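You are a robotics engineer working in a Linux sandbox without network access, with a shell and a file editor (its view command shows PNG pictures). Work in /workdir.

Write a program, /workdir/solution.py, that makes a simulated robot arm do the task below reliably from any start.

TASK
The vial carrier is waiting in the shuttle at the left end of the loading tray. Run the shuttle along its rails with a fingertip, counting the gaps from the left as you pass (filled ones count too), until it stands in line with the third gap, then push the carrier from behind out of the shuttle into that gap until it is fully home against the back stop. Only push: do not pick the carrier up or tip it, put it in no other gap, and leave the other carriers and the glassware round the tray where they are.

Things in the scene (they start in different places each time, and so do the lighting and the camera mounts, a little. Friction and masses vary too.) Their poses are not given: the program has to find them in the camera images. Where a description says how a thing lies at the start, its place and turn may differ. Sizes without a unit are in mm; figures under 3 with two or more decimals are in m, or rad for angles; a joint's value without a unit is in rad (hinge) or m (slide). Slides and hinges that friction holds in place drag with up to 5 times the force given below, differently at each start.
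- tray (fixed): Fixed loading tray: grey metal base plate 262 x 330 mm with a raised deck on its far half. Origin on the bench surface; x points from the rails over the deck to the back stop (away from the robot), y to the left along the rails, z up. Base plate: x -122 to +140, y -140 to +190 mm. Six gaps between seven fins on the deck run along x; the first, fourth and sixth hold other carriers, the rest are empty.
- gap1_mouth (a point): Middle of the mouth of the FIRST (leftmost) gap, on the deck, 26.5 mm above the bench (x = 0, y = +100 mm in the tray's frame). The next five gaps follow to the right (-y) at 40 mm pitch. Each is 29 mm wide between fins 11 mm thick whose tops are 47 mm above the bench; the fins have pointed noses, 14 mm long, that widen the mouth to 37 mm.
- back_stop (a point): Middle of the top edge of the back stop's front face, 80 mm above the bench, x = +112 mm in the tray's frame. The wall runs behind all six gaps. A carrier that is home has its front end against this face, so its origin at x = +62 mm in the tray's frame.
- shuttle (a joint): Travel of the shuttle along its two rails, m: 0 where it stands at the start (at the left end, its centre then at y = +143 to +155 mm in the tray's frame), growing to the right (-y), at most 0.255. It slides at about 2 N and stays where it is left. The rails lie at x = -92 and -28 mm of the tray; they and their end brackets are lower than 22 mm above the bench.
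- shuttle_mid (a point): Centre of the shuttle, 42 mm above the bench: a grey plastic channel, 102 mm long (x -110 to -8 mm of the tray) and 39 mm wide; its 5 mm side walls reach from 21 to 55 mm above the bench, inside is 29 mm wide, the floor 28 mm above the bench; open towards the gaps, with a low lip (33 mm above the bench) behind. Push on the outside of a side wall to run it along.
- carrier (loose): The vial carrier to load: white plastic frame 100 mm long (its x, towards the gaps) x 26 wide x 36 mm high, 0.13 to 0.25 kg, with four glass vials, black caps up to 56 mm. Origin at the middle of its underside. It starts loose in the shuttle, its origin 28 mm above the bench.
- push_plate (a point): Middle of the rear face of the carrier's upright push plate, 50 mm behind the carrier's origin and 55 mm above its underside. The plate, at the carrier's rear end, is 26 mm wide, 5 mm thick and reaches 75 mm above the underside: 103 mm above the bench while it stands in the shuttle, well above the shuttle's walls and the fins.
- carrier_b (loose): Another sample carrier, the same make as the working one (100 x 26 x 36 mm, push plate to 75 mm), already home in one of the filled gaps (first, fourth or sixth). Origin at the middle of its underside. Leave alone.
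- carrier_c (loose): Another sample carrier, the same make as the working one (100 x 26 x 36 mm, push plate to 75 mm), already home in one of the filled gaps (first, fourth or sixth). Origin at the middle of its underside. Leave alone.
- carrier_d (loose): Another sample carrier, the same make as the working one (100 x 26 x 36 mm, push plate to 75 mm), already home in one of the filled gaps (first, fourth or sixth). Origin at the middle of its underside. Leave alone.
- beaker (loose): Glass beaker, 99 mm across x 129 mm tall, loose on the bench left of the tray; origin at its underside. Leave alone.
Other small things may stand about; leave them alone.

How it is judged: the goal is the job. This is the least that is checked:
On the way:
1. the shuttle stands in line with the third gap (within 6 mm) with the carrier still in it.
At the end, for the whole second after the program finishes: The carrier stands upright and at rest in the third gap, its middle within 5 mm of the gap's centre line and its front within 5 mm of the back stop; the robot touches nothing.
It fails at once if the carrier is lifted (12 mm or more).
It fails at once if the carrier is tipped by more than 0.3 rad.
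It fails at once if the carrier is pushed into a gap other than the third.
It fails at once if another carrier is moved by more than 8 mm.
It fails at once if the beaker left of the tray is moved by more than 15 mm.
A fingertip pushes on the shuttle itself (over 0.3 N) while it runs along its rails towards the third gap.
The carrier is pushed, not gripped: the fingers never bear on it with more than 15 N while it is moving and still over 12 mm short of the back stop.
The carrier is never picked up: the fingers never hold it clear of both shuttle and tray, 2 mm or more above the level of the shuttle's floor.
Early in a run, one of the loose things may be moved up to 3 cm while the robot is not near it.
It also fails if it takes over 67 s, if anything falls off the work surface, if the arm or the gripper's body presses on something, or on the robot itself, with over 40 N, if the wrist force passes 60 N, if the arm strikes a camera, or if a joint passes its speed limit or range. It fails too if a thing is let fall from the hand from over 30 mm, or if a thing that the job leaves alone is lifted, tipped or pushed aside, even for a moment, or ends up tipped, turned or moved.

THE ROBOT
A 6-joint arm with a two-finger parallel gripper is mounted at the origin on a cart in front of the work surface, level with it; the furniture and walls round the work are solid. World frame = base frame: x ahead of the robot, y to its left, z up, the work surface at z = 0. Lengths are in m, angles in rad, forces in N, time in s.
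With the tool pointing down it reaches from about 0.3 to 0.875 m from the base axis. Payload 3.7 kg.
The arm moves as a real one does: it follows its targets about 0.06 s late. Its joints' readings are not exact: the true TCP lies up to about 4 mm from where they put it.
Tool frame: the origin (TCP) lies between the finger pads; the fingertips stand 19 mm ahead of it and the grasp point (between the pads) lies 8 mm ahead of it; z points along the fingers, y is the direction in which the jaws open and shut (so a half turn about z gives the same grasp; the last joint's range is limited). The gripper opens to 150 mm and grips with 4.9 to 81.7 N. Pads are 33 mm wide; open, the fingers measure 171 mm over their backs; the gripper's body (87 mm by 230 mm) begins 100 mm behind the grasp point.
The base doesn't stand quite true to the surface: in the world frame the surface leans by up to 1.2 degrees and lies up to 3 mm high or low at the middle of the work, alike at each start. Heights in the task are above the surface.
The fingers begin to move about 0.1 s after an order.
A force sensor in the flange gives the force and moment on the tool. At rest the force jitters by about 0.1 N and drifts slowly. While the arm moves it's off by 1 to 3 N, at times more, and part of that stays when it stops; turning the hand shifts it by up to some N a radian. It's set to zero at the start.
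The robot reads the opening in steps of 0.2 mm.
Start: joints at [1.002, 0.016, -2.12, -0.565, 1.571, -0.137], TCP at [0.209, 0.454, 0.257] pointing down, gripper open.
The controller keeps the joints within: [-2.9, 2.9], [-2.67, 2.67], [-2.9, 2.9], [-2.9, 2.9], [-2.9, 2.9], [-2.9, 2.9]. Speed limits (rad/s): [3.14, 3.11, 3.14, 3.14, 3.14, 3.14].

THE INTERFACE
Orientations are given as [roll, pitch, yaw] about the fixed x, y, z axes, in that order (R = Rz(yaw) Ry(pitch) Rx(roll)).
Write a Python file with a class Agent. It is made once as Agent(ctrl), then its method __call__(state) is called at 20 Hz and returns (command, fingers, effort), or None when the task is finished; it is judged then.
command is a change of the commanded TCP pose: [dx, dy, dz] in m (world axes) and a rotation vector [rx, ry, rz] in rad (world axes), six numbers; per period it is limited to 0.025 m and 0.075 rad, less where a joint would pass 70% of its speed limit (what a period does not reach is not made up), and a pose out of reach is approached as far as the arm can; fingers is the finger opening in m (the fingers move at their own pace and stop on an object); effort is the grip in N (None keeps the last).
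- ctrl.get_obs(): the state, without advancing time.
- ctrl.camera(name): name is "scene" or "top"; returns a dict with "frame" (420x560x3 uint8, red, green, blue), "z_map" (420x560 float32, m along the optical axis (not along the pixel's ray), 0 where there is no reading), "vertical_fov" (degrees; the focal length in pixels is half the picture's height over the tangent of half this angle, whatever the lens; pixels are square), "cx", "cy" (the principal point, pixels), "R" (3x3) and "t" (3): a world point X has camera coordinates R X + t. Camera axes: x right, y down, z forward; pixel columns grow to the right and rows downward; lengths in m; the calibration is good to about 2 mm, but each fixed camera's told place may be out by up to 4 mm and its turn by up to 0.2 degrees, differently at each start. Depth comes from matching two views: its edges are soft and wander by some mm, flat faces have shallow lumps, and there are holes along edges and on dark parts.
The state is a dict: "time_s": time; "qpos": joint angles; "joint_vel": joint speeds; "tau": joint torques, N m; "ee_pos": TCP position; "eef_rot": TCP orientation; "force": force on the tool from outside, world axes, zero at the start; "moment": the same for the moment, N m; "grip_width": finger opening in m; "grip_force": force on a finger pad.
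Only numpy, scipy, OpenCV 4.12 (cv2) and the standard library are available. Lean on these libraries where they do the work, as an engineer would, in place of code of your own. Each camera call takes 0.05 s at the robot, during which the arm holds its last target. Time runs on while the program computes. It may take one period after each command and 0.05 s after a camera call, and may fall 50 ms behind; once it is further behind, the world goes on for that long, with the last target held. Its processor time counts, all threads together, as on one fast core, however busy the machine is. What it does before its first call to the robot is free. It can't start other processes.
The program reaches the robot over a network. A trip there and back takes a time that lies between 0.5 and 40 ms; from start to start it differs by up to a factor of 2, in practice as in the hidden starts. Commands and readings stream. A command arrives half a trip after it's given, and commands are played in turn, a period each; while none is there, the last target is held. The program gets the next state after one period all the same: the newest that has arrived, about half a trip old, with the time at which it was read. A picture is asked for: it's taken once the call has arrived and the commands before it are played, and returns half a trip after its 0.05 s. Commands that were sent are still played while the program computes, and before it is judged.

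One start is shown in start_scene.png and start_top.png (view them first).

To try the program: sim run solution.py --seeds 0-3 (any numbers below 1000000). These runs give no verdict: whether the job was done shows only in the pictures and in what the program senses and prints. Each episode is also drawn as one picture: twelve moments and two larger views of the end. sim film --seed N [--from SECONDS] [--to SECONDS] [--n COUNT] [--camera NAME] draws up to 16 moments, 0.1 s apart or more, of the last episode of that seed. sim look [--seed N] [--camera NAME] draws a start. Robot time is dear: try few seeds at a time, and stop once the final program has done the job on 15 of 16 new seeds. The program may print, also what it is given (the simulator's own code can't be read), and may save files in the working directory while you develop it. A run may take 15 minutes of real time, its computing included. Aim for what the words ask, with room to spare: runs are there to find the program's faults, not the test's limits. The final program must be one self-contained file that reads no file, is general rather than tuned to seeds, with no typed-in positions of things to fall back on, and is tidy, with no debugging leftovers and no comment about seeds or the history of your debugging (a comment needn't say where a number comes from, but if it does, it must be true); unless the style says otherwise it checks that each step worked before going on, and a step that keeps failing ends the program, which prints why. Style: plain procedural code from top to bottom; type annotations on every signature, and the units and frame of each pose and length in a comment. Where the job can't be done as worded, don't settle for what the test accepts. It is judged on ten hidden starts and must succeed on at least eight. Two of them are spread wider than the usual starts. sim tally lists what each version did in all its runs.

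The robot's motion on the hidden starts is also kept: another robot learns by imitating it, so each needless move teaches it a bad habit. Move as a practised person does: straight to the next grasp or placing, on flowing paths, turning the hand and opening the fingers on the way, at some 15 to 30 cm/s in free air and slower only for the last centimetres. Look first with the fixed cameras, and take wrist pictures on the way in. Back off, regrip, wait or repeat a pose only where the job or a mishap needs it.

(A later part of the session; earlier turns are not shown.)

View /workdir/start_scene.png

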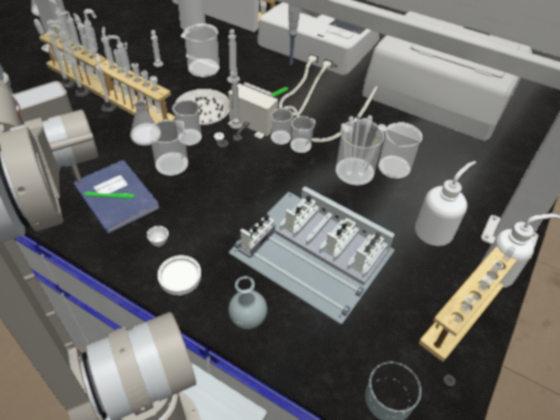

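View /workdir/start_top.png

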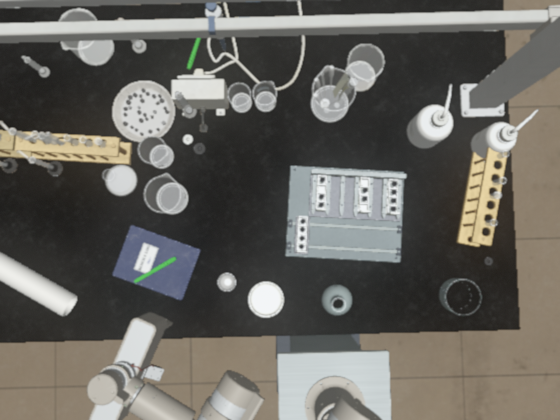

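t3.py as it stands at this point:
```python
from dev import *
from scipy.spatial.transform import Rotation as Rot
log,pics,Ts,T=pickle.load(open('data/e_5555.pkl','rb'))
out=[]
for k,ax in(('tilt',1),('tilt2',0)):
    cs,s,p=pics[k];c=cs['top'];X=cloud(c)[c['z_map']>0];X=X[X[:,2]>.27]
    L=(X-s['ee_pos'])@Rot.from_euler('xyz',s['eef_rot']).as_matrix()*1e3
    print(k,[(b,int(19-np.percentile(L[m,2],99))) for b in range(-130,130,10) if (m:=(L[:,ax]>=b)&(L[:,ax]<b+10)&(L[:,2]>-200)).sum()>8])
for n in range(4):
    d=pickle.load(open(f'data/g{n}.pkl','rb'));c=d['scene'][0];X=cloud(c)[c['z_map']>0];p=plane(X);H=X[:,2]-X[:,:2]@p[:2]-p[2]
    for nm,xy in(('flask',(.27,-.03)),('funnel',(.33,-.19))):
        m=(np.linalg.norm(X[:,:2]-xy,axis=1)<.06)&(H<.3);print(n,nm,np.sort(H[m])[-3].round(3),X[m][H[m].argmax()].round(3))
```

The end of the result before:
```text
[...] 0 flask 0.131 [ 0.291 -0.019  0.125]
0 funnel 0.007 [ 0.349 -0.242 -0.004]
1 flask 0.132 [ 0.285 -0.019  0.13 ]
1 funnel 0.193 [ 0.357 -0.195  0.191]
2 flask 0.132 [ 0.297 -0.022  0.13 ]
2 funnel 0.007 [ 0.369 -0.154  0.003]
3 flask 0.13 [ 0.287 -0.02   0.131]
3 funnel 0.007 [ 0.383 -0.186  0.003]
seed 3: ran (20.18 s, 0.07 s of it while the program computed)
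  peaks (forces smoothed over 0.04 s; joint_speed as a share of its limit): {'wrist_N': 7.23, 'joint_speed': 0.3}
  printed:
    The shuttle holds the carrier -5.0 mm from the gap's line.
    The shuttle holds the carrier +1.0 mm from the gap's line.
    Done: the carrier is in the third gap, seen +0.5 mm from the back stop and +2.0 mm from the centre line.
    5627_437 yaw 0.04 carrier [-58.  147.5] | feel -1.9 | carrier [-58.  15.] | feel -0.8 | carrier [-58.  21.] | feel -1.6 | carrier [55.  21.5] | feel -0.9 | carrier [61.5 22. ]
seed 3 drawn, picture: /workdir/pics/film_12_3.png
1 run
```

```bash
cd /workdir; sed -i 's/(L\[:,2\]>-200))/(L[:,2]>-200)\&(L[:,2]<40)\&(np.abs(L[:,:2])<140).all(1))/' t3.py; python3 t3.py | head -2
cat > t4.py <<'E'
# same pictures, world frame moved: mimics trays placed and turned more widely; plus dim/bright lighting
import pickle,numpy as np,solution as S
from scipy.spatial.transform import Rotation as Rot
rng=np.random.default_rng(0);E=[]
for n in range(4):
    d=pickle.load(open(f'data/g{n}.pkl','rb'));T0,P0=S.find_tray(d['top'][0],d['scene'][0]);c0=S.find_carrier(d['top'][0],P0,(-.074,-.044),(.02,.17),4)
    for k in range(30):
        R=Rot.from_euler('z',rng.uniform(-.55,.55)).as_matrix();o=np.array([rng.uniform(.4,.75),rng.uniform(-.28,.28),T0[2,3]]);t=o-R@T0[:3,3];g=rng.uniform(.4,1.4)
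        cs=[]
        for cam in('top','scene'):
            c=dict(d[cam][k%3]);c['R']=c['R']@R.T;c['t']=c['t']-c['R']@t;c['frame']=np.clip(c['frame']*g+rng.normal(0,3,c['frame'].shape),0,255).astype('u1');cs.append(c)
        try:
            T,P=S.find_tray(*cs);c=S.find_carrier(cs[0],P,(-.074,-.044),(.02,.17),4)
            E.append(np.r_[np.abs(T[:3,3]-o)*1e3,Rot.from_matrix(T[:3,:3].T@R@T0[:3,:3]).magnitude(),np.abs(c-c0)*1e3])
        except S.StepFailed as e: print(n,o,g,e)
print(len(E),np.max(E,0).round(4))
E
python3 t4.py; cat solution.py
```

```text
tilt [(-120, 133), (-110, 124), (-100, 125), (-90, 126), (-80, 121), (-70, 117), (-60, 118), (-50, 117), (-40, 111), (-30, 108), (-20, 14), (-10, 2), (0, -7), (10, 16), (20, 0), (30, 84), (40, 85), (50, 88), (60, 79), (70, 72), (80, 122), (90, 117), (100, 115), (110, 106), (120, 110)]
tilt2 [(-60, 116), (-50, 108), (-40, 116), (-30, 114), (-20, 4), (-10, -3), (0, 1), (10, -2), (20, -14), (30, -16), (40, 46), (50, -8), (60, -6)]
120 [0.2099 0.2395 0.3133 0.0023 0.5    0.5   ]
"""Run the shuttle to the third gap with a fingertip, then push the carrier home.

The fixed cameras place the tray and the carrier.  They and the arm disagree by some
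millimetres, so each push starts by feeling for its object and is measured from that touch.
The top camera checks the result of each push.

Units: m, rad, s, N.  Frames:
  world  the robot's base: x ahead, y left, z up.
  tray   origin on the bench, x from the rails to the back stop, y left along the rails, z up.
A "pose" is a 4x4 matrix from the tray frame to the world frame.  The "tip" is the point
between the ends of the shut fingers, in the tray frame.
"""
from collections.abc import Generator
from dataclasses import dataclass, field
from typing import Any

import cv2
import numpy as np
from scipy import ndimage, optimize
from scipy.spatial.transform import Rotation

Array = np.ndarray
Picture = dict[str, Any]
Command = tuple[Array, float, float]

# Tray, shuttle and carrier (m, tray frame).
PLATE_X, PLATE_Y, PLATE_TOP = (-0.122, 0.140), (-0.140, 0.190), 0.007
GAP_Y = tuple(0.100 - 0.040 * i for i in range(6))  # centre lines, from the left
TARGET_Y = GAP_Y[2]
GAP_DEPTH = 0.098              # from the root of the fins' noses to the back stop
HOME_X = 0.062                 # the carrier's origin when it is against the back stop
SHUTTLE_X = -0.059             # the shuttle's centre
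SHUTTLE_START_Y = 0.149        # middle of the range in which the shuttle starts
SHUTTLE_HALF_WIDTH = 0.0195
CARRIER_HALF_LENGTH = 0.050
CAP_X = (0.035, 0.012, -0.012, -0.035)  # vial caps ahead of the carrier's origin, front first
CAP_RADIUS = 0.006
CAP_Z = 0.081

# The hand (m).  It points down with its jaws shut and its long side along the rails.
TIP_AHEAD = 0.019              # from the TCP to the tip, along the fingers
FINGER_HALF_X = 0.0165         # half size of the shut fingers along the tray's x
FINGER_HALF_Y = 0.0105         # and along its y
SENSOR_LEVER = 0.21            # from the force sensor down to where the fingers push
SIDE_GIVE = 0.0002             # m/N: how far a sideways load leaves the fingers behind
GRIP = 20.0                    # N

# Tip heights above the bench and clearances (m, tray frame).
TRAVEL_Z = 0.180               # over the beaker
SHUTTLE_PUSH_Z = 0.038         # over the rails, on the shuttle's wall; the hand clears the beaker
CARRIER_PUSH_Z = 0.065         # over the shuttle's walls, low on the push plate
STANDOFF = 0.015               # air left between the fingers and a face seen by the cameras
LEAD_IN = 0.004                # part of the standoff spent on getting up to the feeling speed
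MAX_OFFSET = 0.011             # largest disagreement expected between cameras and arm
LINE_TOLERANCE = 0.0032        # the carrier is in line with the gap within this
HOME_TOLERANCE = 0.003         # and home within this

# Motion (s, m/s, m/s^2).
PERIOD = 0.05
TRAVEL_SPEED = 0.28
PUSH_SPEED = 0.14
MOUTH_SPEED = 0.06             # while the carrier's front passes the noses of the fins
FEEL_SPEED = 0.035
SEAT_SPEED = 0.005             # the arm is stiff: about 30 N per mm against the back stop
SLOWING = 4.0                  # 1/s: speed allowed per distance left to the back stop
ACCELERATION = 0.6
TURN_RATE = 0.8                # rad/s, mean

# Forces (N).
SHUTTLE_TOUCH = 1.0
CARRIER_TOUCH = 0.25
SEATED = 2.5                   # rise over the sliding force at the back stop
CARRIER_JAM = 11.0
SHUTTLE_JAM = 22.0
BUMP = 18.0                    # sudden change of force in free air

TRIES = 3

cv2.setNumThreads(1)


class StepFailed(Exception):
    """A step cannot be done; the text says why."""


@dataclass
class Arm:
    """What the program knows of the arm."""
    state: dict[str, Any]                                  # newest reading, world frame
    tray: Array                                            # pose in which the moves are planned
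    tip: Array                                             # commanded tip (m, tray frame)
    speed: float = 0.0                                     # commanded speed (m/s)
    history: list[dict[str, Any]] = field(default_factory=list)  # earlier readings


# ---------------------------------------------------------------- geometry

def transform(pose: Array, points: Array) -> Array:
    """Points (m, ... x 3) carried through a 4x4 rigid transform."""
    return points @ pose[:3, :3].T + pose[:3, 3]


def pose_on_bench(bench: Array, place: Array) -> Array:
    """Pose of the tray at place = (x m, y m, yaw rad; world) on the plane z = bench . (x, y, 1)."""
    up = np.array([-bench[0], -bench[1], 1.0])
    up /= np.linalg.norm(up)
    left = np.cross(up, [np.cos(place[2]), np.sin(place[2]), 0.0])
    left /= np.linalg.norm(left)
    pose = np.eye(4)
    pose[:3, :3] = np.column_stack([np.cross(left, up), left, up])
    pose[:3, 3] = place[0], place[1], bench @ [place[0], place[1], 1.0]
    return pose


# ---------------------------------------------------------------- vision

def focal_length(picture: Picture) -> float:
    """Focal length in pixels."""
    return picture["frame"].shape[0] / 2 / np.tan(np.radians(picture["vertical_fov"]) / 2)


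def points_in_reach(picture: Picture) -> Array:
    """The depth readings ahead of the robot and near the bench (m, world frame, n x 3)."""
    rows, columns = np.nonzero(picture["z_map"])
    rows, columns = rows[::2], columns[::2]
    depth = picture["z_map"][rows, columns]
    scale = depth / focal_length(picture)
    seen = np.column_stack([(columns - picture["cx"]) * scale, (rows - picture["cy"]) * scale, depth])
    points = (seen - picture["t"]) @ picture["R"]
    return points[np.all((points > [0.2, -0.55, -0.04]) & (points < [0.95, 0.55, 0.25]), axis=1)]


def brightness(picture: Picture, pose: Array, points: Array) -> Array:
    """Grey level of the picture at points (m, tray frame, rows x columns x 3)."""
    seen = transform(pose, points) @ picture["R"].T + picture["t"]
    pixels = seen[..., :2] / seen[..., 2:] * focal_length(picture) + [picture["cx"], picture["cy"]]
    grey = cv2.cvtColor(picture["frame"], cv2.COLOR_RGB2GRAY).astype(np.float32)
    return cv2.remap(grey, pixels.astype(np.float32), None, cv2.INTER_CUBIC)


def fit_bench(points: Array) -> Array:
    """The bench plane z = a x + b y + c (m, world frame) among the points, as (a, b, c)."""
    points = points[::4]
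    terms = np.column_stack([points[:, :2], np.ones(len(points))])
    bench = np.zeros(3)
    for band in (0.025, 0.010, 0.006, 0.004, 0.004, 0.004):  # m
        near = np.abs(terms @ bench - points[:, 2]) < band
        bench = np.linalg.lstsq(terms[near], points[near, 2], rcond=None)[0]
    return bench


def tray_relief(x: Array, y: Array) -> Array:
    """Rough height above the bench (m) of the loaded tray at x, y (m, tray frame)."""
    blocks = [(*PLATE_X, *PLATE_Y, PLATE_TOP),
              (0.0, 0.112, -0.126, 0.126, 0.037),    # deck and fins
              (0.112, 0.124, -0.126, 0.126, 0.080),  # back stop
              (-0.110, -0.008, SHUTTLE_START_Y - 0.019, SHUTTLE_START_Y + 0.019, 0.065)]
    blocks += [(0.012, 0.112, GAP_Y[i] - 0.013, GAP_Y[i] + 0.013, 0.072) for i in (0, 3, 5)]
    relief = np.zeros(x.shape, np.float32)
    for x0, x1, y0, y1, height in blocks:
        relief[(x > x0) & (x < x1) & (y > y0) & (y < y1)] = height
    return relief


def match_tray(points: Array, bench: Array) -> Array:
    """Rough place (x m, y m, yaw rad; world) of the tray, from its relief in the depth points."""
    cell, half = 0.007, 35  # m; cells from the tray's origin to the template's border
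    corner = points[:, :2].min(axis=0) - 0.12  # m, world
    index = ((points[:, :2] - corner) / cell).astype(int)
    shape = index.max(axis=0) + 18
    flat = np.ravel_multi_index(index.T, shape)
    height = np.clip(points[:, 2] - points[:, :2] @ bench[:2] - bench[2], 0.0, 0.1)
    count = np.maximum(np.bincount(flat, minlength=shape.prod()), 1)
    relief = (np.bincount(flat, height, shape.prod()) / count).reshape(shape).astype(np.float32)

    u, v = np.mgrid[-half:half + 1, -half:half + 1] * cell
    best_misfit, best_place = np.inf, np.zeros(3)
    for yaw in np.arange(-0.9, 0.91, 0.05):
        template = tray_relief(np.cos(yaw) * u + np.sin(yaw) * v, np.cos(yaw) * v - np.sin(yaw) * u)
        mask = cv2.dilate(np.float32(template > 0), np.ones((3, 3)))
        errors = cv2.matchTemplate(relief, template, cv2.TM_SQDIFF, mask=mask)
        error, _, (j, i), _ = cv2.minMaxLoc(errors)
        misfit = error / np.sum(template ** 2)
        if misfit < best_misfit:
            best_misfit = misfit
            best_place = np.append(corner + (np.array([i, j]) + half + 0.5) * cell, yaw)
    if best_misfit > 0.45:
        raise StepFailed("nothing on the bench has the shape of the tray")
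    return best_place


def linear_misfit(unknowns: Array, terms: Array, values: Array) -> Array:
    """Residuals of terms @ unknowns = values."""
    return terms @ unknowns - values


def fit_plate_edges(picture: Picture, bench: Array, place: Array) -> Array | None:
    """The place (x m, y m, yaw rad; world) refined on the base plate's outline; None if unclear."""
    # Stretches of the outline that the tray's own parts leave in view: ends (m, tray), outward.
    stretches = [((PLATE_X[0], -0.13), (PLATE_X[0], 0.12), (-1, 0)),
                 ((-0.11, PLATE_Y[0]), (-0.01, PLATE_Y[0]), (0, -1)),
                 ((0.01, PLATE_Y[1]), (0.13, PLATE_Y[1]), (0, 1)),
                 ((PLATE_X[1], 0.15), (PLATE_X[1], 0.18), (1, 0))]
    spots = [np.linspace(a, b, round(np.linalg.norm(np.subtract(a, b)) / 0.005)) for a, b, _ in stretches]
    outward = np.vstack([np.tile(s[2], (len(p), 1)) for s, p in zip(stretches, spots)])
    spots = np.vstack(spots)
    # Each edge moves outward with a shift in x and y, a turn, and a swelling due to blur.
    terms = np.column_stack([outward, spots[:, 0] * outward[:, 1] - spots[:, 1] * outward[:, 0],
                             np.ones(len(spots))])
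    for reach, loss in ((0.016, "soft_l1"), (0.007, "cauchy")):  # m either side of the edge
        pose = pose_on_bench(bench, place)
        eye = transform(np.linalg.inv(pose), -picture["R"].T @ picture["t"])  # m, tray frame
        side_in_view = np.sum((eye[:2] - spots) * outward, axis=1) > 0
        across = np.arange(-reach, reach, 0.0005)
        probes = np.empty((len(spots), len(across), 3))
        probes[..., :2] = spots[:, None] + across[:, None] * outward[:, None]
        probes[..., 2] = np.where(side_in_view, 0.0, PLATE_TOP)[:, None]
        slope = ndimage.gaussian_filter1d(brightness(picture, pose, probes), 3, axis=1, order=1)
        found_mm = 1000 * across[slope.argmin(axis=1)]
        fit = optimize.least_squares(linear_misfit, np.zeros(4), loss=loss, args=(terms, found_mm))
        place = place + np.append(pose[:2, :2] @ fit.x[:2], fit.x[2]) / 1000
    return place if np.mean(np.abs(fit.fun) < 1.5) > 0.6 else None


def find_tray(top: Picture, scene: Picture) -> tuple[Array, Array]:
    """The tray's pose as both cameras together put it, and as the top camera alone does."""
    top_points = points_in_reach(top)
    top_bench = fit_bench(top_points)
    top_place = fit_plate_edges(top, top_bench, match_tray(top_points, top_bench))
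    if top_place is None:
        raise StepFailed("the top camera does not show the outline of the tray")
    scene_bench = fit_bench(points_in_reach(scene))
    scene_place = fit_plate_edges(scene, scene_bench, top_place)
    place = top_place if scene_place is None else (top_place + scene_place) / 2
    return pose_on_bench((top_bench + scene_bench) / 2, place), pose_on_bench(top_bench, top_place)


def find_carrier(top: Picture, top_pose: Array, x_range: tuple[float, float],
                 y_range: tuple[float, float], caps: int) -> Array:
    """The carrier's origin (x, y; m, tray frame) within the ranges, found by its front caps."""
    cell = 0.0005  # m
    cap_x = np.array(CAP_X[:caps])
    low = np.array([cap_x[-1] - 0.011, -0.011])  # corners of the template (m, carrier frame)
    high = np.array([cap_x[0] + 0.011, 0.011])
    x, y = np.mgrid[low[0]:high[0]:cell, low[1]:high[1]:cell]
    white = np.hypot(x[..., None] - cap_x, y[..., None]).min(axis=2) > CAP_RADIUS
    template = cv2.GaussianBlur(white.astype(np.float32), (0, 0), 0.002 / cell)

    x, y = np.mgrid[x_range[0] + low[0]:x_range[1] + high[0]:cell,
                    y_range[0] + low[1]:y_range[1] + high[1]:cell]
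    view = brightness(top, top_pose, np.dstack([x, y, np.full(x.shape, CAP_Z)]))
    _, score, _, (j, i) = cv2.minMaxLoc(cv2.matchTemplate(view, template, cv2.TM_CCOEFF_NORMED))
    if score < 0.7:
        raise StepFailed(f"the top camera does not show the carrier where it should be (match {score:.2f})")
    return np.array([x_range[0] + i * cell, y_range[0] + j * cell])


def look_at_start(ctrl: Any) -> tuple[Array, Array, Array]:
    """The two tray poses of find_tray and the carrier's origin (x, y; m, tray frame)."""
    for tries_left in reversed(range(TRIES)):
        top, scene = ctrl.camera("top"), ctrl.camera("scene")
        try:
            tray, top_pose = find_tray(top, scene)
            carrier = find_carrier(top, top_pose, (SHUTTLE_X - 0.015, SHUTTLE_X + 0.015),
                                   (TARGET_Y, PLATE_Y[1] - SHUTTLE_HALF_WIDTH), caps=4)
            break
        except StepFailed:
            if not tries_left:
                raise
    return tray, top_pose, carrier


def look_at_carrier(ctrl: Any, top_pose: Array, x_range: tuple[float, float],
                    y_range: tuple[float, float], caps: int) -> Array:
    """The carrier's origin (x, y; m, tray frame) by find_carrier, in a fresh picture."""
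    for tries_left in reversed(range(TRIES)):
        try:
            carrier = find_carrier(ctrl.camera("top"), top_pose, x_range, y_range, caps)
            break
        except StepFailed:
            if not tries_left:
                raise
    return carrier


# ---------------------------------------------------------------- motion

def rounded_path(corners: list[Any], radius: float) -> Array:
    """Points 0.5 mm apart along the corners (m, tray frame), each corner cut by up to radius (m)."""
    corners = np.array(corners, float)
    room = np.linalg.norm(np.diff(corners, axis=0), axis=1)
    heading = np.diff(corners, axis=0) / room[:, None]
    room[1:-1] /= 2
    t = np.linspace(0.0, 1.0, 400)[:, None]
    pieces = [corners[:1]]
    for i in range(1, len(corners) - 1):
        cut = min(radius, room[i - 1], room[i])
        pieces.append(corners[i] - cut * heading[i - 1] * (1 - t) ** 2 + cut * heading[i] * t ** 2)
    points = np.vstack(pieces + [corners[-1:]])
    along = distance_along(points)
    even = np.linspace(0.0, along[-1], int(along[-1] / 0.0005) + 3)
    return np.column_stack([np.interp(even, along, axis) for axis in points.T])


def distance_along(path: Array) -> Array:
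    """Distance (m) of each point of a path from its start."""
    return np.append(0.0, np.cumsum(np.linalg.norm(np.diff(path, axis=0), axis=1)))


def schedule(path: Array, top_speed: float | Array, start_speed: float, end_speed: float,
             least_time: float = 0.0) -> Array:
    """One point of the path (m, tray frame) per period, within the speeds (m/s) and ACCELERATION."""
    along = distance_along(path)
    bend = np.linalg.norm(np.gradient(np.gradient(path, along, axis=0), along, axis=0), axis=1)
    squared = np.minimum(np.square(top_speed), ACCELERATION / np.maximum(bend, 1e-6))
    squared[0], squared[-1] = start_speed ** 2, end_speed ** 2
    gain = 2 * ACCELERATION * along
    squared = np.minimum.accumulate(squared - gain) + gain
    squared = np.minimum.accumulate((squared + gain)[::-1])[::-1] - gain
    speed = np.sqrt(np.maximum(squared, 0.0))
    time = np.append(0.0, np.cumsum(2 * np.diff(along) / (speed[1:] + speed[:-1])))
    periods = max(round(max(time[-1], least_time) / PERIOD), 1)
    ticks = np.linspace(0.0, time[-1], periods + 1)[1:]
    return np.column_stack([np.interp(ticks, time, axis) for axis in path.T])


def step(arm: Arm, tip: Array, turn: Array | None = None) -> Generator[Command, None, None]:
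    """Spend one period going to tip (m, tray frame) and turning by a rotation vector (rad, world)."""
    shift = arm.tray[:3, :3] @ (tip - arm.tip)
    arm.tip, arm.speed = tip, float(np.linalg.norm(shift)) / PERIOD
    arm.history.append(arm.state)
    yield np.append(shift, np.zeros(3) if turn is None else turn), 0.0, GRIP


def travel(arm: Arm, corners: list[Any], radius: float, end_speed: float = 0.0,
           turn: Array | None = None) -> Generator[Command, None, None]:
    """Go through free air by the corners (m, tray frame), making the turn (rad, world) early on."""
    turn = np.zeros(3) if turn is None else turn
    turn_share = 0.8
    tips = schedule(rounded_path([arm.tip, *corners], radius), TRAVEL_SPEED, 0.0, end_speed,
                    float(np.linalg.norm(turn)) / TURN_RATE / turn_share)
    phase = np.minimum(np.linspace(0.0, 1.0 / turn_share, len(tips) + 1), 1.0)
    shares = np.diff(phase ** 2 * (3 - 2 * phase))
    for i, (tip, share) in enumerate(zip(tips, shares)):
        yield from step(arm, tip, turn * share)
        if i > 8 and np.linalg.norm(arm.state["force"] - arm.history[-3]["force"]) > BUMP:
            for earlier in tips[i - 4:i][::-1]:
                yield from step(arm, earlier)
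            raise StepFailed("the hand met something in what should be free air")


def measured_tip(arm: Arm, state: dict[str, Any]) -> Array:
    """The tip (m, tray frame) according to a reading of the arm."""
    return transform(np.linalg.inv(arm.tray), state["ee_pos"]) - [0.0, 0.0, TIP_AHEAD]


def resistance(arm: Arm, state: dict[str, Any], direction: Array) -> float:
    """Force (N, not zeroed) against a push along direction (tray frame) in a reading of the arm.

    It is taken from the moment, which the arm's motion disturbs much less than the force.
    """
    axis = arm.tray[:3, :3] @ np.cross([0.0, 0.0, 1.0], direction)
    return float(state["moment"] @ axis) / SENSOR_LEVER


def recent_resistance(arm: Arm, direction: Array) -> float:
    """Median resistance (N) along direction (tray frame) over the last few periods."""
    return float(np.median([resistance(arm, state, direction) for state in arm.history[-7:]]))


def feeling_speed(push_length: float) -> float:
    """Speed (m/s) at which a touch is noticed well before a push of this length (m) is over."""
    least_time = 1.0  # s
    return float(np.clip(push_length / least_time, SEAT_SPEED, FEEL_SPEED))


def feel(arm: Arm, direction: Array, expected: float, top_speed: float,
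         touch: float) -> Generator[Command, None, float | None]:
    """Advance along direction (tray frame; m/s) until the resistance steps up by touch (N).

    expected is the tip's distance along direction (m, tray frame) at which the cameras put the
    contact.  Returns how much farther (m) it was, or None if nothing was felt near there.
    The hand is still moving on return.
    """
    first = None  # m: offset of a rise that the next reading has to confirm
    while measured_tip(arm, arm.state) @ direction < expected + MAX_OFFSET:
        speed = min(arm.speed + ACCELERATION / 2 * PERIOD, top_speed)
        yield from step(arm, arm.tip + direction * speed * PERIOD)
        between = (measured_tip(arm, arm.state) + measured_tip(arm, arm.history[-1])) / 2
        offset = float(between @ direction - expected)
        rise = resistance(arm, arm.state, direction) - recent_resistance(arm, direction)
        if rise < touch or offset < -MAX_OFFSET:
            first = None
        elif first is None:
            first = offset
        else:
            return first
        if arm.tip @ direction > expected + 2 * MAX_OFFSET:
            raise StepFailed("the arm does not follow its target")
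    return None


# ---------------------------------------------------------------- the job

def behind_x(carrier: Array) -> float:
    """The tip's x (m, tray frame) from which to push a carrier at x, y (m, tray frame)."""
    return carrier[0] - CARRIER_HALF_LENGTH - FINGER_HALF_X - STANDOFF


def run_shuttle(arm: Arm, carrier: Array, turn: Array | None) -> Generator[Command, None, None]:
    """Push the shuttle, its carrier seen at x, y (m, tray frame), into line and go behind it.

    The hand comes from above, making the turn (rad, world); if that is None, from behind.
    """
    side = np.sign(carrier[1] - TARGET_Y)  # +1: the finger pushes from the left
    direction = np.array([0.0, -side, 0.0])
    reach = side * (SHUTTLE_HALF_WIDTH + FINGER_HALF_Y)  # m, from the shuttle's centre to the tip
    beside = np.array([SHUTTLE_X, carrier[1] + reach + side * STANDOFF, SHUTTLE_PUSH_Z])  # m, tray
    if turn is None:  # via: a corner of the path, radius: its rounding (m, tray frame)
        via, radius = [arm.tip[0], beside[1], arm.tip[2]], 0.02
    else:
        via, radius = [beside[0], beside[1], TRAVEL_Z], 0.09
    speed = feeling_speed(abs(carrier[1] - TARGET_Y))
    yield from travel(arm, [via, beside, beside + LEAD_IN * direction], radius, speed, turn)

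    unloaded = recent_resistance(arm, direction)
    offset = yield from feel(arm, direction, -side * (carrier[1] + reach), speed, SHUTTLE_TOUCH)
    line_y = TARGET_Y - side * (offset or 0.0)  # m, tray frame: the gap's centre line for the arm
    give = SIDE_GIVE * np.clip(resistance(arm, arm.state, direction) - unloaded, 0.0, SHUTTLE_JAM)  # m
    goal = np.array([SHUTTLE_X, line_y + reach, SHUTTLE_PUSH_Z]) + give * direction  # m, tray frame
    if (goal - arm.tip) @ direction > 0.0:
        for tip in schedule(rounded_path([arm.tip, goal], 0.0), PUSH_SPEED, arm.speed, 0.0):
            yield from step(arm, tip)
            if resistance(arm, arm.state, direction) > unloaded + SHUTTLE_JAM:
                yield from travel(arm, [arm.tip - 2 * STANDOFF * direction], 0.0)
                raise StepFailed("the shuttle is jammed on its rails")
    yield from step(arm, arm.tip)  # the arm lags: let it finish the push

    clear_y = arm.tip[1] + side * 0.010  # m, tray frame: off the shuttle's wall
    yield from travel(arm, [[SHUTTLE_X - 0.005, clear_y, SHUTTLE_PUSH_Z + 0.005],
                            [behind_x(carrier), clear_y, CARRIER_PUSH_Z],
                            [behind_x(carrier), line_y, CARRIER_PUSH_Z]], 0.025)


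def push_carrier(arm: Arm, carrier: Array) -> Generator[Command, None, bool]:
    """Push the carrier, seen at x, y (m, tray frame), until it stops, and draw back.

    Returns whether it was felt to stop.
    """
    direction = np.array([1.0, 0.0, 0.0])
    reach = CARRIER_HALF_LENGTH + FINGER_HALF_X  # m, from the tip to the carrier's origin
    unloaded = recent_resistance(arm, direction)
    offset = yield from feel(arm, direction, carrier[0] - reach, feeling_speed(HOME_X - carrier[0]),
                             CARRIER_TOUCH)

    home_x = HOME_X - reach + (offset or 0.0)  # m, tray frame: the tip with the carrier home
    doubt = 0.006 if offset is None else 0.0015  # m: how far off home_x may be
    end_x = max(home_x + doubt, arm.tip[0]) + 0.008  # m, tray frame
    path = rounded_path([arm.tip, [end_x, *arm.tip[1:]]], 0.0)
    to_go = home_x - path[:, 0]  # m
    speed = np.minimum(np.where(to_go > GAP_DEPTH, MOUTH_SPEED, PUSH_SPEED),
                       SEAT_SPEED + SLOWING * np.maximum(to_go - doubt, 0.0))
    stopped = False
    for tip in schedule(path, speed, arm.speed, SEAT_SPEED):
        limit = unloaded + CARRIER_JAM
        if home_x - tip[0] < doubt + 0.005:
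            limit = min(limit, recent_resistance(arm, direction) + SEATED)
        stopped = resistance(arm, arm.state, direction) > limit
        if stopped:
            break
        yield from step(arm, tip)
    yield from travel(arm, [arm.tip + [-0.020, 0.0, 0.0], arm.tip + [-0.075, 0.0, 0.025]], 0.015)
    return stopped


def load_carrier(ctrl: Any, arm: Arm) -> Generator[Command, None, None]:
    """The whole job."""
    arm.tray, top_pose, carrier = look_at_start(ctrl)
    arm.tip = measured_tip(arm, arm.state)
    upright = Rotation.from_matrix(arm.tray[:3, :3] @ np.diag([1.0, -1.0, -1.0]))  # hand, world
    turn = (upright * Rotation.from_euler("xyz", arm.state["eef_rot"]).inv()).as_rotvec()

    for attempt in range(TRIES):
        yield from run_shuttle(arm, carrier, turn if attempt == 0 else None)
        carrier = look_at_carrier(ctrl, top_pose, (carrier[0] - 0.008, carrier[0] + 0.008),
                                  (TARGET_Y - 0.04, TARGET_Y + 0.04), caps=2)
        print(f"The shuttle holds the carrier {1000 * (carrier[1] - TARGET_Y):+.1f} mm from the gap's line.")
        if abs(carrier[1] - TARGET_Y) <= LINE_TOLERANCE:
            break
    else:
        raise StepFailed("the shuttle does not come into line with the third gap")

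    for attempt in range(TRIES):
        if attempt > 0:
            yield from travel(arm, [[behind_x(carrier), arm.tip[1], CARRIER_PUSH_Z]], 0.0)
        stopped = yield from push_carrier(arm, carrier)
        carrier = look_at_carrier(ctrl, top_pose, (SHUTTLE_X - 0.008, HOME_X + 0.008),
                                  (TARGET_Y - 0.01, TARGET_Y + 0.01), caps=4)
        if stopped and HOME_X - carrier[0] <= HOME_TOLERANCE:
            break
    else:
        raise StepFailed(f"the carrier will not seat, {1000 * (HOME_X - carrier[0]):.1f} mm from the back stop")
    print(f"Done: the carrier is in the third gap, seen {1000 * (HOME_X - carrier[0]):+.1f} mm from "
          f"the back stop and {1000 * (carrier[1] - TARGET_Y):+.1f} mm from the centre line.")


class Agent:
    """Plays load_carrier, one command per call."""

    def __init__(self, ctrl: Any) -> None:
        self.arm = Arm(state={}, tray=np.eye(4), tip=np.zeros(3))
        self.job = load_carrier(ctrl, self.arm)

    def __call__(self, state: dict[str, Any]) -> Command | None:
        self.arm.state = state
        try:
            return next(self.job, None)
        except StepFailed as reason:
            print(f"Stopped: {reason}.")
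            return None
```

```bash
cd /workdir; sim run solution.py --seeds 100-107
```

```text
seed 100: ran (9.85 s, 0.08 s of it while the program computed)
  peaks (forces smoothed over 0.04 s; joint_speed as a share of its limit): {'wrist_N': 9.69, 'joint_speed': 0.27}
  printed:
    The shuttle holds the carrier +2.0 mm from the gap's line.
    Done: the carrier is in the third gap, seen +0.5 mm from the back stop and +1.5 mm from the centre line.
seed 101: ran (10.22 s, 0.05 s of it while the program computed)
  peaks (forces smoothed over 0.04 s; joint_speed as a share of its limit): {'wrist_N': 10.31, 'joint_speed': 0.28}
  printed:
    The shuttle holds the carrier +0.5 mm from the gap's line.
    Done: the carrier is in the third gap, seen +0.0 mm from the back stop and +1.5 mm from the centre line.
seed 102: ran (9.63 s, 0.1 s of it while the program computed)
  peaks (forces smoothed over 0.04 s; joint_speed as a share of its limit): {'wrist_N': 10.56, 'joint_speed': 0.28}
  printed:
    The shuttle holds the carrier +0.0 mm from the gap's line.
    Done: the carrier is in the third gap, seen +0.5 mm from the back stop and +1.0 mm from the centre line.
seed 103: ran (9.67 s, 0.06 s of it while the program computed)
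  peaks (forces smoothed over 0.04 s; joint_speed as a share of its limit): {'wrist_N': 9.96, 'joint_speed': 0.34}
  printed:
    The shuttle holds the carrier +1.5 mm from the gap's line.
    Done: the carrier is in the third gap, seen +0.0 mm from the back stop and +1.5 mm from the centre line.
seed 104: ran (10.33 s, 0.15 s of it while the program computed)
  peaks (forces smoothed over 0.04 s; joint_speed as a share of its limit): {'wrist_N': 11.75, 'joint_speed': 0.27}
  printed:
    The shuttle holds the carrier +1.0 mm from the gap's line.
    Done: the carrier is in the third gap, seen +0.5 mm from the back stop and +1.0 mm from the centre line.
seed 105: ran (9.85 s, 0.09 s of it while the program computed)
  peaks (forces smoothed over 0.04 s; joint_speed as a share of its limit): {'wrist_N': 11.86, 'joint_speed': 0.32}
  printed:
    The shuttle holds the carrier +1.0 mm from the gap's line.
    Done: the carrier is in the third gap, seen +0.0 mm from the back stop and +2.0 mm from the centre line.
seed 106: ran (10.36 s, 0.09 s of it while the program computed)
  peaks (forces smoothed over 0.04 s; joint_speed as a share of its limit): {'wrist_N': 11.57, 'joint_speed': 0.36}
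  printed:
    The shuttle holds the carrier +0.5 mm from the gap's line.
    Done: the carrier is in the third gap, seen +0.5 mm from the back stop and +2.0 mm from the centre line.
seed 107: ran (10.02 s, 0.11 s of it while the program computed)
  peaks (forces smoothed over 0.04 s; joint_speed as a share of its limit): {'wrist_N': 10.16, 'joint_speed': 0.31}
  printed:
    The shuttle holds the carrier +1.5 mm from the gap's line.
    Done: the carrier is in the third gap, seen +0.0 mm from the back stop and +1.5 mm from the centre line.
seed 100 drawn, picture: /workdir/pics/film_20_100.png
seed 101 drawn, picture: /workdir/pics/film_20_101.png
seed 102 drawn, picture: /workdir/pics/film_20_102.png
seed 103 drawn, picture: /workdir/pics/film_20_103.png
seed 104 drawn, picture: /workdir/pics/film_20_104.png
seed 105 drawn, picture: /workdir/pics/film_20_105.png
seed 106 drawn, picture: /workdir/pics/film_20_106.png
seed 107 drawn, picture: /workdir/pics/film_20_107.png
8 run
```

```bash
cd /workdir; sim run solution.py --seeds 108-115 | grep -v drawn; python3 - <<'E'
import cv2,glob,numpy as np
ims=[]
for s in range(100,116):
    im=cv2.imread(glob.glob(f'pics/film_*_{s}.png')[0])[675:][100:390,130:520].copy()
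    im=cv2.resize(im,None,fx=1.3,fy=1.3,interpolation=cv2.INTER_CUBIC);cv2.putText(im,str(s),(5,22),0,.7,(0,255,255),2);ims.append(im)
cv2.imwrite('v.png',np.vstack([np.hstack(ims[i:i+4]) for i in range(0,16,4)]))
E
sim tally
```

View /workdir/v.png

```text
seed 108: ran (10.24 s, 0.07 s of it while the program computed)
  peaks (forces smoothed over 0.04 s; joint_speed as a share of its limit): {'wrist_N': 10.07, 'joint_speed': 0.3}
  printed:
    The shuttle holds the carrier -0.5 mm from the gap's line.
    Done: the carrier is in the third gap, seen +0.5 mm from the back stop and +0.5 mm from the centre line.
seed 109: ran (9.76 s, 0.09 s of it while the program computed)
  peaks (forces smoothed over 0.04 s; joint_speed as a share of its limit): {'wrist_N': 8.33, 'joint_speed': 0.26}
  printed:
    The shuttle holds the carrier +1.5 mm from the gap's line.
    Done: the carrier is in the third gap, seen +0.5 mm from the back stop and +2.0 mm from the centre line.
seed 110: ran (10.27 s, 0.11 s of it while the program computed)
  peaks (forces smoothed over 0.04 s; joint_speed as a share of its limit): {'wrist_N': 11.84, 'joint_speed': 0.29}
  printed:
    The shuttle holds the carrier +1.0 mm from the gap's line.
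    Done: the carrier is in the third gap, seen +1.0 mm from the back stop and +2.0 mm from the centre line.
seed 111: ran (9.92 s, 0.1 s of it while the program computed)
  peaks (forces smoothed over 0.04 s; joint_speed as a share of its limit): {'wrist_N': 10.81, 'joint_speed': 0.3}
  printed:
    The shuttle holds the carrier +0.0 mm from the gap's line.
    Done: the carrier is in the third gap, seen +0.0 mm from the back stop and +1.0 mm from the centre line.
seed 112: ran (10.22 s, 0.09 s of it while the program computed)
  peaks (forces smoothed over 0.04 s; joint_speed as a share of its limit): {'wrist_N': 12.21, 'joint_speed': 0.29}
  printed:
    The shuttle holds the carrier +0.0 mm from the gap's line.
    Done: the carrier is in the third gap, seen +0.5 mm from the back stop and +1.0 mm from the centre line.
seed 113: ran (9.97 s, 0.09 s of it while the program computed)
  peaks (forces smoothed over 0.04 s; joint_speed as a share of its limit): {'wrist_N': 8.77, 'joint_speed': 0.32}
  printed:
    The shuttle holds the carrier +0.0 mm from the gap's line.
    Done: the carrier is in the third gap, seen +0.0 mm from the back stop and +1.5 mm from the centre line.
seed 114: ran (10.27 s, 0.1 s of it while the program computed)
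  peaks (forces smoothed over 0.04 s; joint_speed as a share of its limit): {'wrist_N': 8.61, 'joint_speed': 0.32}
  printed:
    The shuttle holds the carrier +0.0 mm from the gap's line.
    Done: the carrier is in the third gap, seen +0.5 mm from the back stop and +1.0 mm from the centre line.
seed 115: ran (10.21 s, 0.07 s of it while the program computed)
  peaks (forces smoothed over 0.04 s; joint_speed as a share of its limit): {'wrist_N': 11.49, 'joint_speed': 0.31}
  printed:
    The shuttle holds the carrier +0.5 mm from the gap's line.
    Done: the carrier is in the third gap, seen +0.5 mm from the back stop and +1.5 mm from the centre line.
8 run
version 1, grab.py: 4 runs, on seeds 0-3; peak wrist force 0 N, highest fall 0 mm, largest shift of a thing to be left alone 0 mm
version 2, exp1.py: 1 runs, on seeds 0; peak wrist force 75 N, highest fall 0 mm, largest shift of a thing to be left alone 0 mm
version 3, exp2.py: 1 runs, on seeds 0; peak wrist force 44 N, highest fall 0 mm, largest shift of a thing to be left alone 0 mm
version 4, trial.py: 2 runs, on seeds 1-2; peak wrist force 11 N, highest fall 0 mm, largest shift of a thing to be left alone 0 mm
version 5, trial.py: 3 runs, on seeds 14,29,32; peak wrist force 14 N, highest fall 0 mm, largest shift of a thing to be left alone 0 mm
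version 6, trial.py: 1 runs, on seeds 3; peak wrist force 7 N, highest fall 0 mm, largest shift of a thing to be left alone 0 mm
version 7, solution.py as it stands: 16 runs, on seeds 100-115; peak wrist force 12 N, highest fall 0 mm, largest shift of a thing to be left alone 0 mm
```

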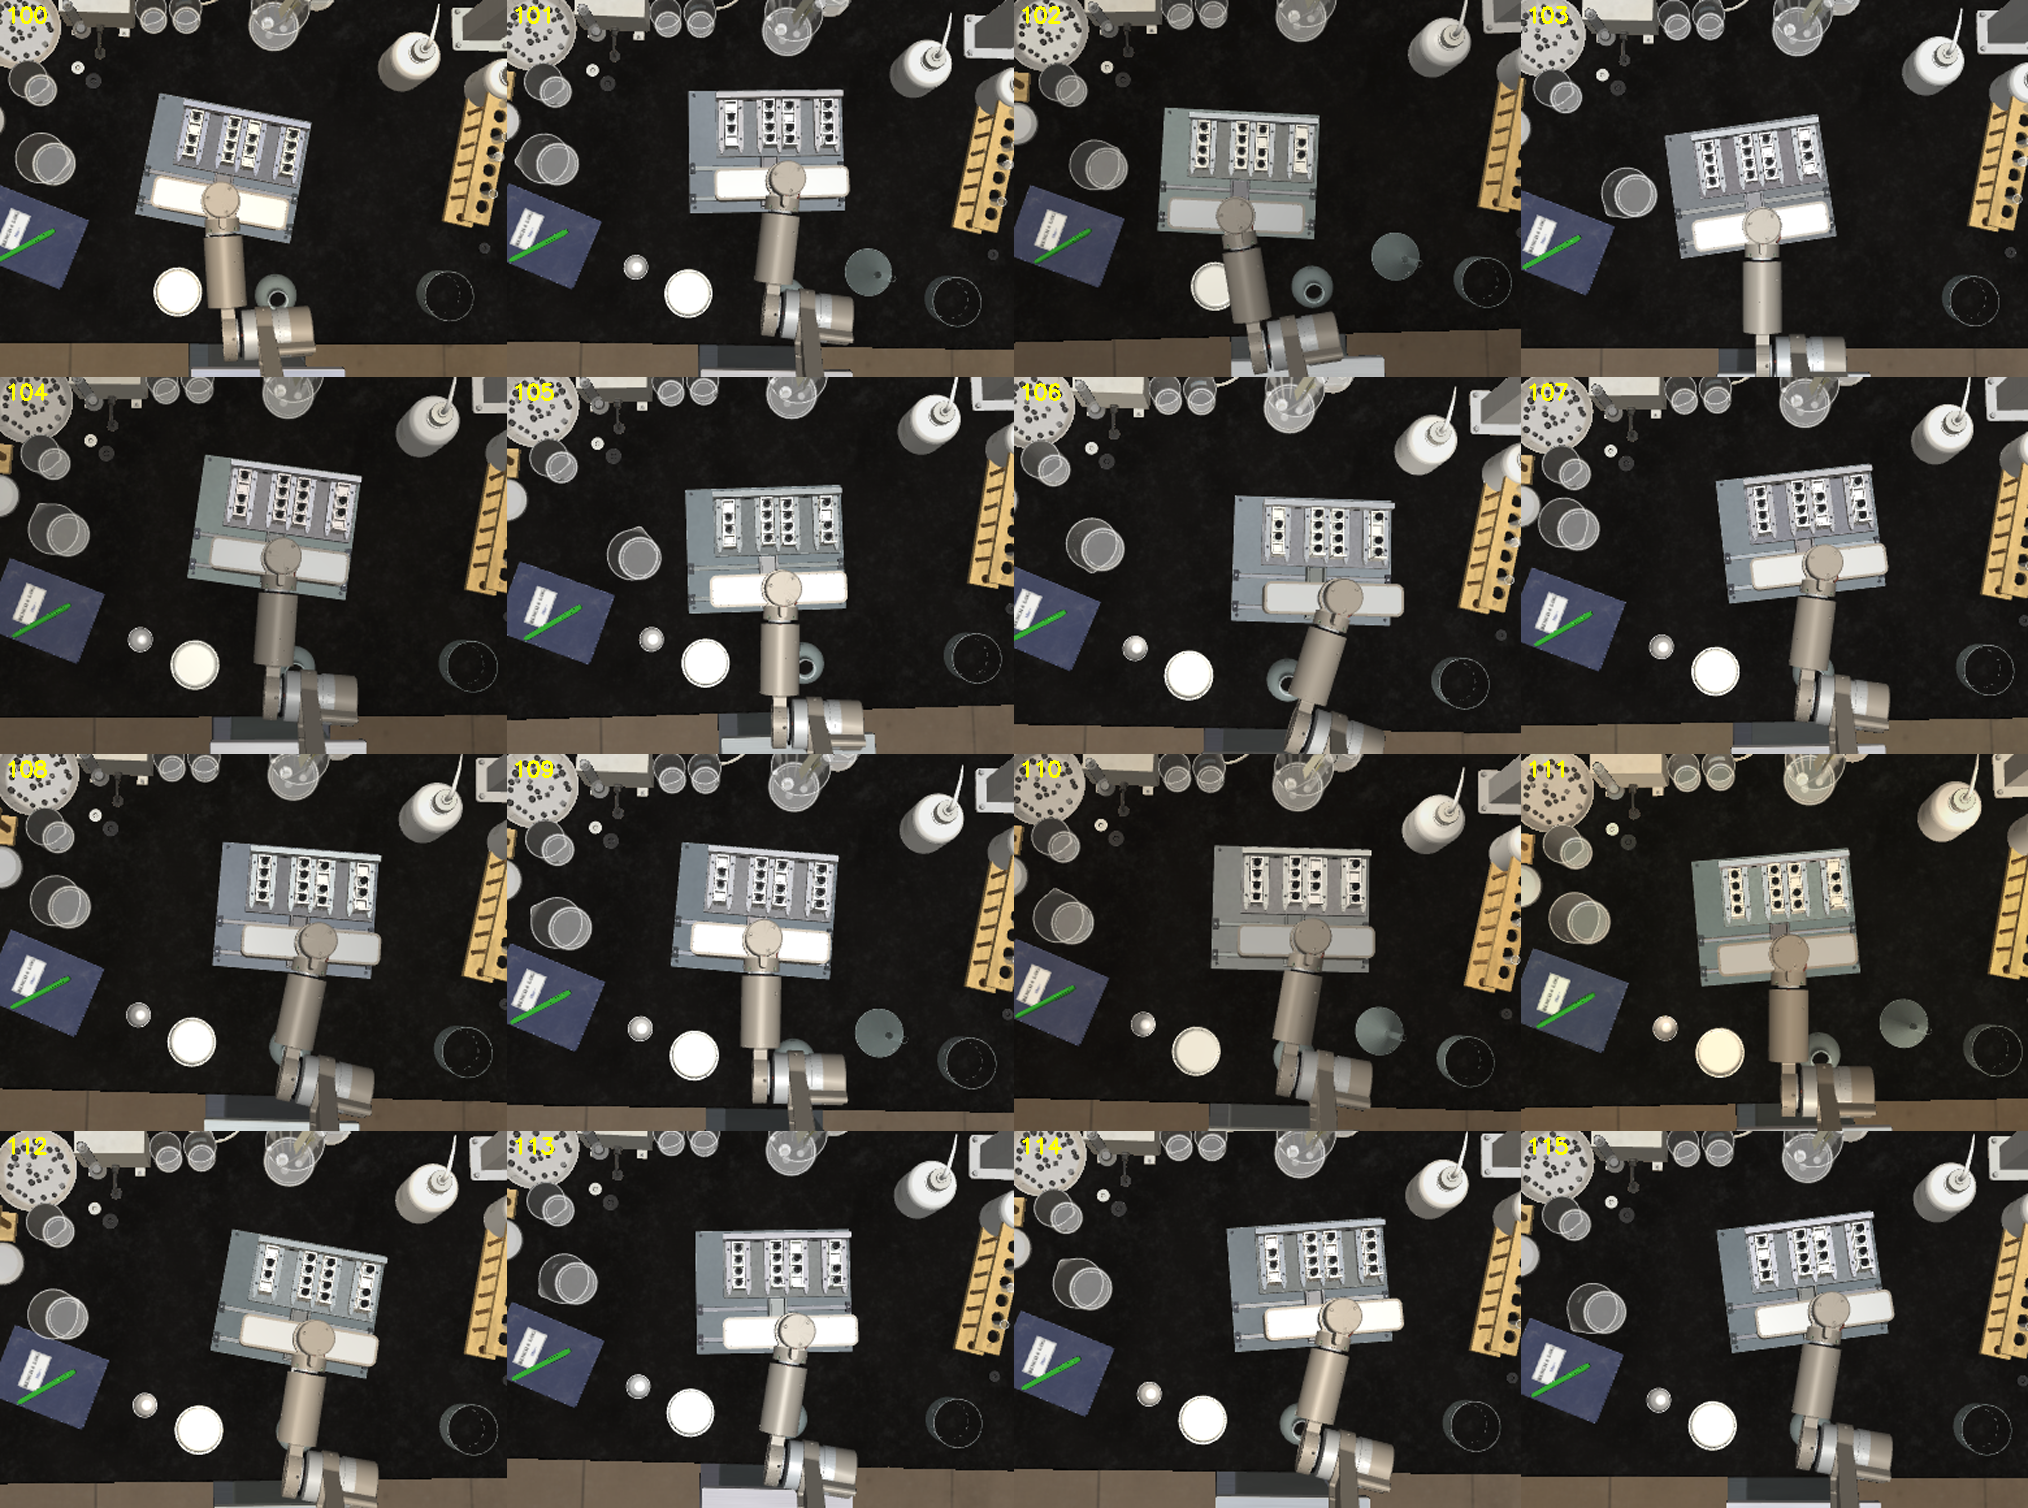

